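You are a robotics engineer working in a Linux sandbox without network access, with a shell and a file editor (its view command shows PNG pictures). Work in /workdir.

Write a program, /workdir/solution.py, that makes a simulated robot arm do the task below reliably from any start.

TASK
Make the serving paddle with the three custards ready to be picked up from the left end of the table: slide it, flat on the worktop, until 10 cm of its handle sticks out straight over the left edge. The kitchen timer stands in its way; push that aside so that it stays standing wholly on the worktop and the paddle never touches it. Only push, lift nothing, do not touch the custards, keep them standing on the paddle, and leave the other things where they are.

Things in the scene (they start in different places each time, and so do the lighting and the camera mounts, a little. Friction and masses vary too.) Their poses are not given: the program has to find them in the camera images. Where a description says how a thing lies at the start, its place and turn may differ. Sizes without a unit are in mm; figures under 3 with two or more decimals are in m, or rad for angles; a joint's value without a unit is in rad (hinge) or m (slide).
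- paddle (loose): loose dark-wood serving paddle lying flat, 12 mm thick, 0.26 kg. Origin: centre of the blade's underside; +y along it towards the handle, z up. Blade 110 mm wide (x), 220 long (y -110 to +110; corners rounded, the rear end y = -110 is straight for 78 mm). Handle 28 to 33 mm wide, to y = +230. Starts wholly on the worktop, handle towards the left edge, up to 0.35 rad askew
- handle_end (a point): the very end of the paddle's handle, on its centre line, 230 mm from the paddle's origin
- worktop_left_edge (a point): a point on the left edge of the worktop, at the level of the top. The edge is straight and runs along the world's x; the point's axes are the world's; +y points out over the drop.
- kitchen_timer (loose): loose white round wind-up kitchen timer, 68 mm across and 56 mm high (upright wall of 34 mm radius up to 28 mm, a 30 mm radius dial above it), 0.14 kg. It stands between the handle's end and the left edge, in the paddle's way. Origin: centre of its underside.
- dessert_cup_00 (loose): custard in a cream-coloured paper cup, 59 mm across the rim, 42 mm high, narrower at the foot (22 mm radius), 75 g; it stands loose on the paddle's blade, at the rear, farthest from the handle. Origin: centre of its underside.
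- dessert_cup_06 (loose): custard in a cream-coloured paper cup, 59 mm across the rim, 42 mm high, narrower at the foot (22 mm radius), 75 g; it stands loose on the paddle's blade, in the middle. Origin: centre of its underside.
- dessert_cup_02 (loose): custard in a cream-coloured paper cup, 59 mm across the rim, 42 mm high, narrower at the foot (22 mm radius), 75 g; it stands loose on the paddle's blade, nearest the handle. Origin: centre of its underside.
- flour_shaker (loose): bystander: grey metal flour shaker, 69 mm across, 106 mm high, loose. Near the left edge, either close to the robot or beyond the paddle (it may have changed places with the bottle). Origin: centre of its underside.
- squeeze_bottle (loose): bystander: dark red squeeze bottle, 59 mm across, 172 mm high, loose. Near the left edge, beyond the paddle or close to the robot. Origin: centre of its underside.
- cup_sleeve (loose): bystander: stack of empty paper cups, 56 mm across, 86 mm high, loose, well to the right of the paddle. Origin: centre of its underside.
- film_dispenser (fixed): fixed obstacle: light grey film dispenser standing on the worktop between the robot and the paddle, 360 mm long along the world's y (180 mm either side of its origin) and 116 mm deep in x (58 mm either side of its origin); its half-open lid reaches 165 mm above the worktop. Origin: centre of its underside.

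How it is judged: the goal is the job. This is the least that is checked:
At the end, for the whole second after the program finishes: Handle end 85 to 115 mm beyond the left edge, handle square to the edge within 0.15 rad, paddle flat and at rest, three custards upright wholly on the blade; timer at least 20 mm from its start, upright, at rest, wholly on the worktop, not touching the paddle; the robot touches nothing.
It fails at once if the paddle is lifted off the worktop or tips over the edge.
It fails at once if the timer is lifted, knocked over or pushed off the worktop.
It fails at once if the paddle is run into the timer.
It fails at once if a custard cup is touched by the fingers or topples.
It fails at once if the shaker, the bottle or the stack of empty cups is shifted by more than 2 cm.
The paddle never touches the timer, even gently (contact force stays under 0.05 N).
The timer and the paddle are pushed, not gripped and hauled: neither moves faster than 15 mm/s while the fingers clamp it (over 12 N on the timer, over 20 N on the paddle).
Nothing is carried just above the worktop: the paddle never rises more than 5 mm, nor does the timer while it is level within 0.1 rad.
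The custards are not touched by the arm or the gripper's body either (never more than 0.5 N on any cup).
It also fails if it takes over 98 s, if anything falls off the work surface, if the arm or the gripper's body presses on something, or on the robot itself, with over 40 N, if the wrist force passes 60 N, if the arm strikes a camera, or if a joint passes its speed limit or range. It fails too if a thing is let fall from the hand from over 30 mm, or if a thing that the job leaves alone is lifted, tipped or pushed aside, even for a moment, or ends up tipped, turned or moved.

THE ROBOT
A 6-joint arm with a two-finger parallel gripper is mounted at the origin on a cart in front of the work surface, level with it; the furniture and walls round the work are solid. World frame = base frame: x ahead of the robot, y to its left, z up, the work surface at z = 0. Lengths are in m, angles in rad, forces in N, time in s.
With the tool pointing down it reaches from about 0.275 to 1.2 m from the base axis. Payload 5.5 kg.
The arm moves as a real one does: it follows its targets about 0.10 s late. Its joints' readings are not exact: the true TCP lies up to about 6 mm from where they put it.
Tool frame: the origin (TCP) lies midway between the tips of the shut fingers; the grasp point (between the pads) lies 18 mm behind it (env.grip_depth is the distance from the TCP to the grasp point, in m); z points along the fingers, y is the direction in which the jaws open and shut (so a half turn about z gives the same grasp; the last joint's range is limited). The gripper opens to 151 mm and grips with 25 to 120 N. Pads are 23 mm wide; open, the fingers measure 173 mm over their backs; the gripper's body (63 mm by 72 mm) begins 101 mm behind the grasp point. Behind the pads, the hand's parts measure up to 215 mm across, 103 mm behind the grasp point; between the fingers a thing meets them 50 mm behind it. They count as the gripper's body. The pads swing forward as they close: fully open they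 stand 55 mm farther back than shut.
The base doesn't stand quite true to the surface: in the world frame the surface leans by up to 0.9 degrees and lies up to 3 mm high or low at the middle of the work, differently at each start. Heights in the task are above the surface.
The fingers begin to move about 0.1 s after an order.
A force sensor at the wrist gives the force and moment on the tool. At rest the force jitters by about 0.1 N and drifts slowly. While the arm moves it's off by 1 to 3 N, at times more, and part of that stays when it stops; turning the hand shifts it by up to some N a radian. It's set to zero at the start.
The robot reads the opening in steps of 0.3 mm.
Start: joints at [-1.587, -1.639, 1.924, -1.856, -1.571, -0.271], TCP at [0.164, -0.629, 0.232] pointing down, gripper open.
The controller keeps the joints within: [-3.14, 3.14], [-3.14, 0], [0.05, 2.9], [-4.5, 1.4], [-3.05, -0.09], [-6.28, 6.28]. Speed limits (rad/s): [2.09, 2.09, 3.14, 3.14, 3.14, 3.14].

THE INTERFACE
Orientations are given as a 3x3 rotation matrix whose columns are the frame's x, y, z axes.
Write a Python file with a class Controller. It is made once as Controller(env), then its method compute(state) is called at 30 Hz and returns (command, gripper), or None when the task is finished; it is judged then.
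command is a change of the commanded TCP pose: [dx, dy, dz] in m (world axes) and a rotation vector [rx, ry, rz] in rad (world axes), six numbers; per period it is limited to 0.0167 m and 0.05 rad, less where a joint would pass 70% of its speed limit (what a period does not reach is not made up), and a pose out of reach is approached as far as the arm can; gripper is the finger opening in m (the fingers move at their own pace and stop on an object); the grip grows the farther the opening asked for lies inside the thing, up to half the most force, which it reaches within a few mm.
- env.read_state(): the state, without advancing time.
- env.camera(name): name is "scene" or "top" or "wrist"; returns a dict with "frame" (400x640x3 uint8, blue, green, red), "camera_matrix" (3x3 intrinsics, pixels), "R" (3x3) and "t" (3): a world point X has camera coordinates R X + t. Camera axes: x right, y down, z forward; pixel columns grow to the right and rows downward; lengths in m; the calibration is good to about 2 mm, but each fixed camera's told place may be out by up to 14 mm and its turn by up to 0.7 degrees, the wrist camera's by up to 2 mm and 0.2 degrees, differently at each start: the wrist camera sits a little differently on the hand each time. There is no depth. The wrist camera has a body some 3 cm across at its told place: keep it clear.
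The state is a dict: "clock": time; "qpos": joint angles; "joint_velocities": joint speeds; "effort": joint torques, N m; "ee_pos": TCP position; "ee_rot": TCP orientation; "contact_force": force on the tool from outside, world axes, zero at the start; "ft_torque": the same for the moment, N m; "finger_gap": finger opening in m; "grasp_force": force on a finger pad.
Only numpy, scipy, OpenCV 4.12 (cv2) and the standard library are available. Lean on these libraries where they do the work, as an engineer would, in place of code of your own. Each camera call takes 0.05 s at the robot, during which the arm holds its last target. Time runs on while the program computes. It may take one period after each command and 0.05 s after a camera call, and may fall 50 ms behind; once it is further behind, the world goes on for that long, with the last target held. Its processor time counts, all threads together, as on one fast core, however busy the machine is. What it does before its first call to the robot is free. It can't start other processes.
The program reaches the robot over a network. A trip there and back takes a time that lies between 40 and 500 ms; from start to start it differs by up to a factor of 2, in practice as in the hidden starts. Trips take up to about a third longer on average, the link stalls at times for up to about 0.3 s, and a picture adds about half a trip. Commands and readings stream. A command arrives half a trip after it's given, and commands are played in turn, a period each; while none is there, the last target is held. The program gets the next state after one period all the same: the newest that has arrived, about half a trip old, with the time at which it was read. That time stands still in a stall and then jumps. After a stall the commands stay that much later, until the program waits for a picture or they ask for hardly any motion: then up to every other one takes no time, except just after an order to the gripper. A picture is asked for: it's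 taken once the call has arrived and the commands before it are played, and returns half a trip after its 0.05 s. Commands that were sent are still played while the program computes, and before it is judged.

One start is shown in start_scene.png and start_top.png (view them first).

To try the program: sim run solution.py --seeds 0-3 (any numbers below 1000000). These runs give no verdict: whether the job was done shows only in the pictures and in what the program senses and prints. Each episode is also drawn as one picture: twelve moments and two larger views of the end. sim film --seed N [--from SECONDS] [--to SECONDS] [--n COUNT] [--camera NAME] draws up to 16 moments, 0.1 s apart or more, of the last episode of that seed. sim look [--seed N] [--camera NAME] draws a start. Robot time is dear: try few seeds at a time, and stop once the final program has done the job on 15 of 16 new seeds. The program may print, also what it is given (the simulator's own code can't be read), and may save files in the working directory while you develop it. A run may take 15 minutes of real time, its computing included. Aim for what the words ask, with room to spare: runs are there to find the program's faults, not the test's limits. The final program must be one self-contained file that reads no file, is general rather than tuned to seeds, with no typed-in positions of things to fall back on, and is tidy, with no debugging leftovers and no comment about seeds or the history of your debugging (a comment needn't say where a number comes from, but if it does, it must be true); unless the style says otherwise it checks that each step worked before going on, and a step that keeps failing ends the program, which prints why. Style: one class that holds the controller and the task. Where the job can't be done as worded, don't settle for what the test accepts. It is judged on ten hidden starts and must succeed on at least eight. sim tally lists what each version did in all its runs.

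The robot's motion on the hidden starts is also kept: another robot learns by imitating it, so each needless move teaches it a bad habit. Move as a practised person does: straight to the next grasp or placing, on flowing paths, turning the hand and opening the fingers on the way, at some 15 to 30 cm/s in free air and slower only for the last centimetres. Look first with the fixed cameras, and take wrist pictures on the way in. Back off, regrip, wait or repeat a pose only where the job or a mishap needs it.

View /workdir/start_scene.png

View /workdir/start_top.png

```bash
cd /workdir; ls -la; sim --help; sim run --help; sim look --help; sim film --help; nproc; python3 -V
```

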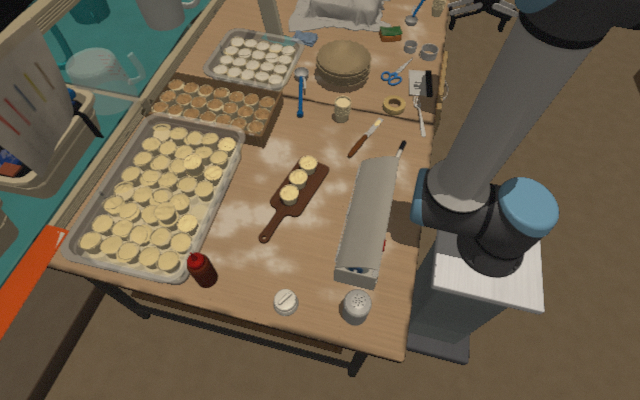

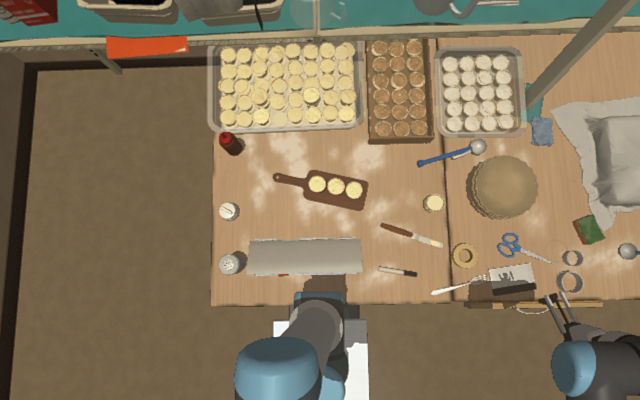

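```text
total 748
drwxr-xr-x  3 agent agent   4096 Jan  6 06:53 .
drwxr-xr-x 23 root  root    4096 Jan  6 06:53 ..
drwxr-xr-x  2 agent agent   4096 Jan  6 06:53 pics
-rw-r--r--  1 agent agent 401668 Jan  1  1970 start_scene.png
-rw-r--r--  1 agent agent 347614 Jan  1  1970 start_top.png
usage: sim [-h] {run,look,film,tally} ...

positional arguments:
  {run,look,film,tally}

options:
  -h, --help            show this help message and exit
usage: sim run [-h] [--seeds SEEDS] [--film] program

positional arguments:
  program

options:
  -h, --help     show this help message and exit
  --seeds SEEDS
  --film
usage: sim look [-h] [--seed SEED] [--camera CAMERA]

options:
  -h, --help       show this help message and exit
  --seed SEED
  --camera CAMERA
usage: sim film [-h] [--seed SEED] [--from START] [--to STOP] [--n N]
                [--camera CAMERA]

options:
  -h, --help       show this help message and exit
  --seed SEED
  --from START
  --to STOP
  --n N
  --camera CAMERA
4
Python 3.13.15
```

```bash
cd /workdir; for s in 0 1 2 3; do for c in top scene; do sim look --seed $s --camera $c; done; done; sim look --seed 0 --camera wrist; ls pics; sim tally; python3 -c "import cv2,scipy,numpy;print(cv2.__version__,scipy.__version__,numpy.__version__)"; pip list 2>/dev/null
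```

```text
picture: /workdir/pics/look_1.png
picture: /workdir/pics/look_2.png
picture: /workdir/pics/look_3.png
picture: /workdir/pics/look_4.png
picture: /workdir/pics/look_5.png
picture: /workdir/pics/look_6.png
picture: /workdir/pics/look_7.png
picture: /workdir/pics/look_8.png
picture: /workdir/pics/look_9.png
look_1.png
look_2.png
look_3.png
look_4.png
look_5.png
look_6.png
look_7.png
look_8.png
look_9.png
no runs yet
4.12.0 1.16.1 2.3.5
```

```bash
cd /workdir; python3 -c "
import cv2,numpy as np
im=[cv2.imread(f'pics/look_{i}.png') for i in range(1,10)]
print([i.shape for i in im])
cv2.imwrite('m.png',np.vstack([np.hstack(im[i:i+2]) for i in range(0,8,2)]))"
```

View /workdir/m.png

View /workdir/pics/look_9.png

```text
[(400, 640, 3), (400, 640, 3), (400, 640, 3), (400, 640, 3), (400, 640, 3), (400, 640, 3), (400, 640, 3), (400, 640, 3), (400, 640, 3)]
```

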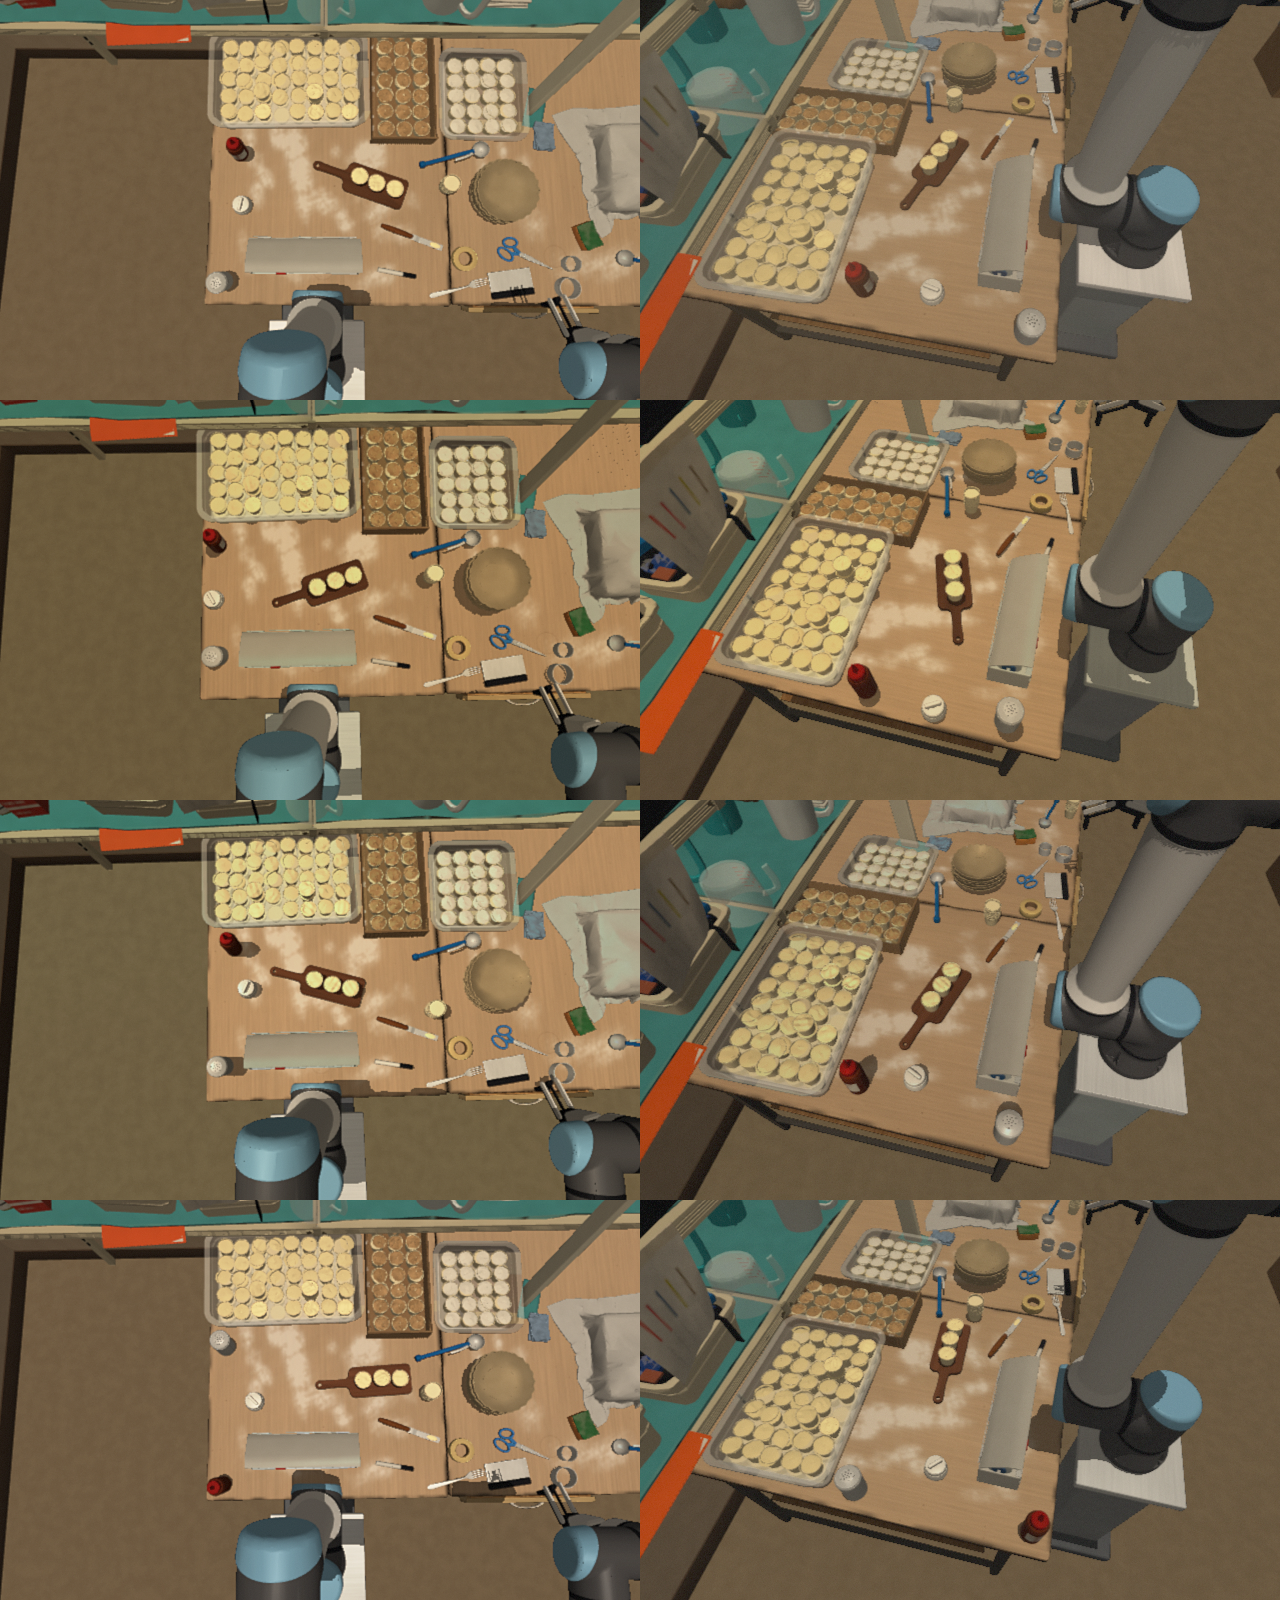

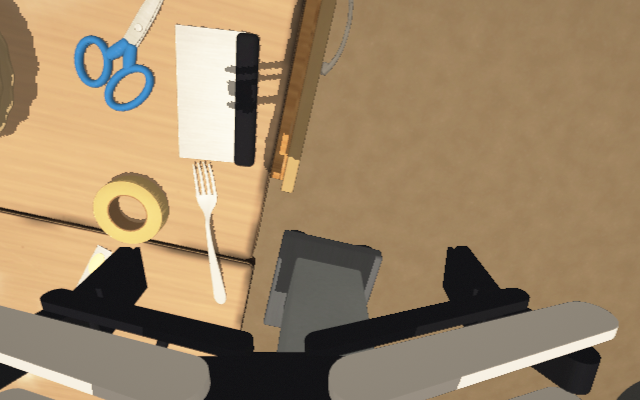

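```bash
cd /workdir; mkdir -p data; cat > probe.py <<'E'
import numpy as np, pickle, time
class Controller:
    def __init__(s, env):
        s.env=env
    def compute(s, st):
        d={'st':st}
        for c in ('top','scene','wrist'):
            d[c]=s.env.camera(c); print(c, s.env.read_state()['clock'])
        import os,glob
        n=len(glob.glob('/workdir/data/p*.pkl'))
        pickle.dump(d,open(f'/workdir/data/p{n}_{int(time.time()*1000)%100000}.pkl','wb'))
        np.set_printoptions(precision=4,suppress=True)
        print(st)
        for c in ('top','scene','wrist'):
            print(c,d[c]['camera_matrix'],d[c]['R'],-d[c]['R'].T@d[c]['t'])
        return None
E
time sim run probe.py --seeds 0-1; ls data pics
```

```text
seed 0: ran (1.97 s)
  peaks (forces smoothed over 0.04 s; joint_speed as a share of its limit): {'wrist_N': 0.04, 'joint_speed': 0.0}
  printed:
    top 0.1583
    scene 0.375
    wrist 0.6167
    {'clock': 0.0, 'qpos': array([-1.587 , -1.6387,  1.9242, -1.8563, -1.5708, -0.271 ]), 'joint_velocities': array([ 0.0004, -0.0004, -0.0011, -0.0008, -0.0005, -0.0002]), 'effort': array([ -0.2367, -40.1951, -47.2059,  -4.5555,   0.0021,   0.0063]), 'ee_pos': array([ 0.1638, -0.629 ,  0.232 ]), 'ee_rot': array([[ 0.2521, -0.9677, -0.    ],
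           [-0.9677, -0.2521,  0.    ],
           [-0.    ,  0.    , -1.    ]]), 'contact_force': array([0., 0., 0.]), 'ft_torque': array([-0.0001, -0.0008,  0.0005]), 'grasp_force': 0.0, 'finger_gap': 0.150672}
    top [[387.9997   0.     320.2073]
     [  0.     387.9997 205.2543]
     [  0.       0.       1.    ]] [[-0.0031 -1.     -0.0069]
     [-0.9909  0.004  -0.1343]
     [ 0.1343  0.0065 -0.9909]] [ 0.3647 -0.0193  1.3505]
    scene [[380.2346   0.     321.1123]
     [  0.     380.2346 195.7536]
     [  0.       0.       1.    ]] [[-0.9857 -0.168  -0.0101]
     [-0.1368  0.8348 -0.5332]
     [ 0.098  -0.5242 -0.8459]] [0.3848 0.5679 1.0235]
    wrist [[381.6536   0.     323.0394]
     [  0.     381.6536 202.3765]
     [  0.       0.       1.    ]] [[-0.9677 -0.2523 -0.0011]
     [-0.2361  0.904   0.3565]
     [-0.0889  0.3452 -0.9343]] [ 0.1738 -0.7286  0.4544]
seed 1: ran (1.8 s)
  peaks (forces smoothed over 0.04 s; joint_speed as a share of its limit): {'wrist_N': 0.04, 'joint_speed': 0.0}
  printed:
    top 0.1167
    scene 0.3
    wrist 0.4667
    {'clock': 0.0, 'qpos': array([-1.587 , -1.6387,  1.9242, -1.8563, -1.5708, -0.271 ]), 'joint_velocities': array([-0.0003,  0.0002, -0.0012,  0.0001,  0.0013,  0.001 ]), 'effort': array([  0.5734, -40.9912, -47.0449,  -4.5237,   0.0566,   0.0145]), 'ee_pos': array([ 0.1638, -0.629 ,  0.232 ]), 'ee_rot': array([[ 0.252 , -0.9677, -0.    ],
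           [-0.9677, -0.252 , -0.    ],
           [ 0.    ,  0.    , -1.    ]]), 'contact_force': array([0., 0., 0.]), 'ft_torque': array([0.0092, 0.0061, 0.0035]), 'grasp_force': 0.0, 'finger_gap': 0.150672}
    top [[387.9997   0.     320.2073]
     [  0.     387.9997 205.2543]
     [  0.       0.       1.    ]] [[-0.0189 -0.9998  0.0003]
     [-0.995   0.0188 -0.0986]
     [ 0.0985 -0.0022 -0.9951]] [ 0.3708 -0.0146  1.3388]
    scene [[380.2346   0.     321.1123]
     [  0.     380.2346 195.7536]
     [  0.       0.       1.    ]] [[-0.9718 -0.2358  0.0077]
     [-0.2032  0.8202 -0.5348]
     [ 0.1198 -0.5213 -0.845 ]] [0.4168 0.598  1.0116]
    wrist [[381.6536   0.     323.0394]
     [  0.     381.6536 202.3765]
     [  0.       0.       1.    ]] [[-0.9677 -0.2523 -0.0011]
     [-0.2361  0.904   0.3565]
     [-0.0889  0.3452 -0.9343]] [ 0.1738 -0.7286  0.4544]
2 run
data:
p0_38508.pkl
p1_38645.pkl

pics:
look_1.png
look_2.png
look_3.png
look_4.png
look_5.png
look_6.png
look_7.png
look_8.png
look_9.png

real	0m4.056s
user	0m0.026s
sys	0m0.005s
```

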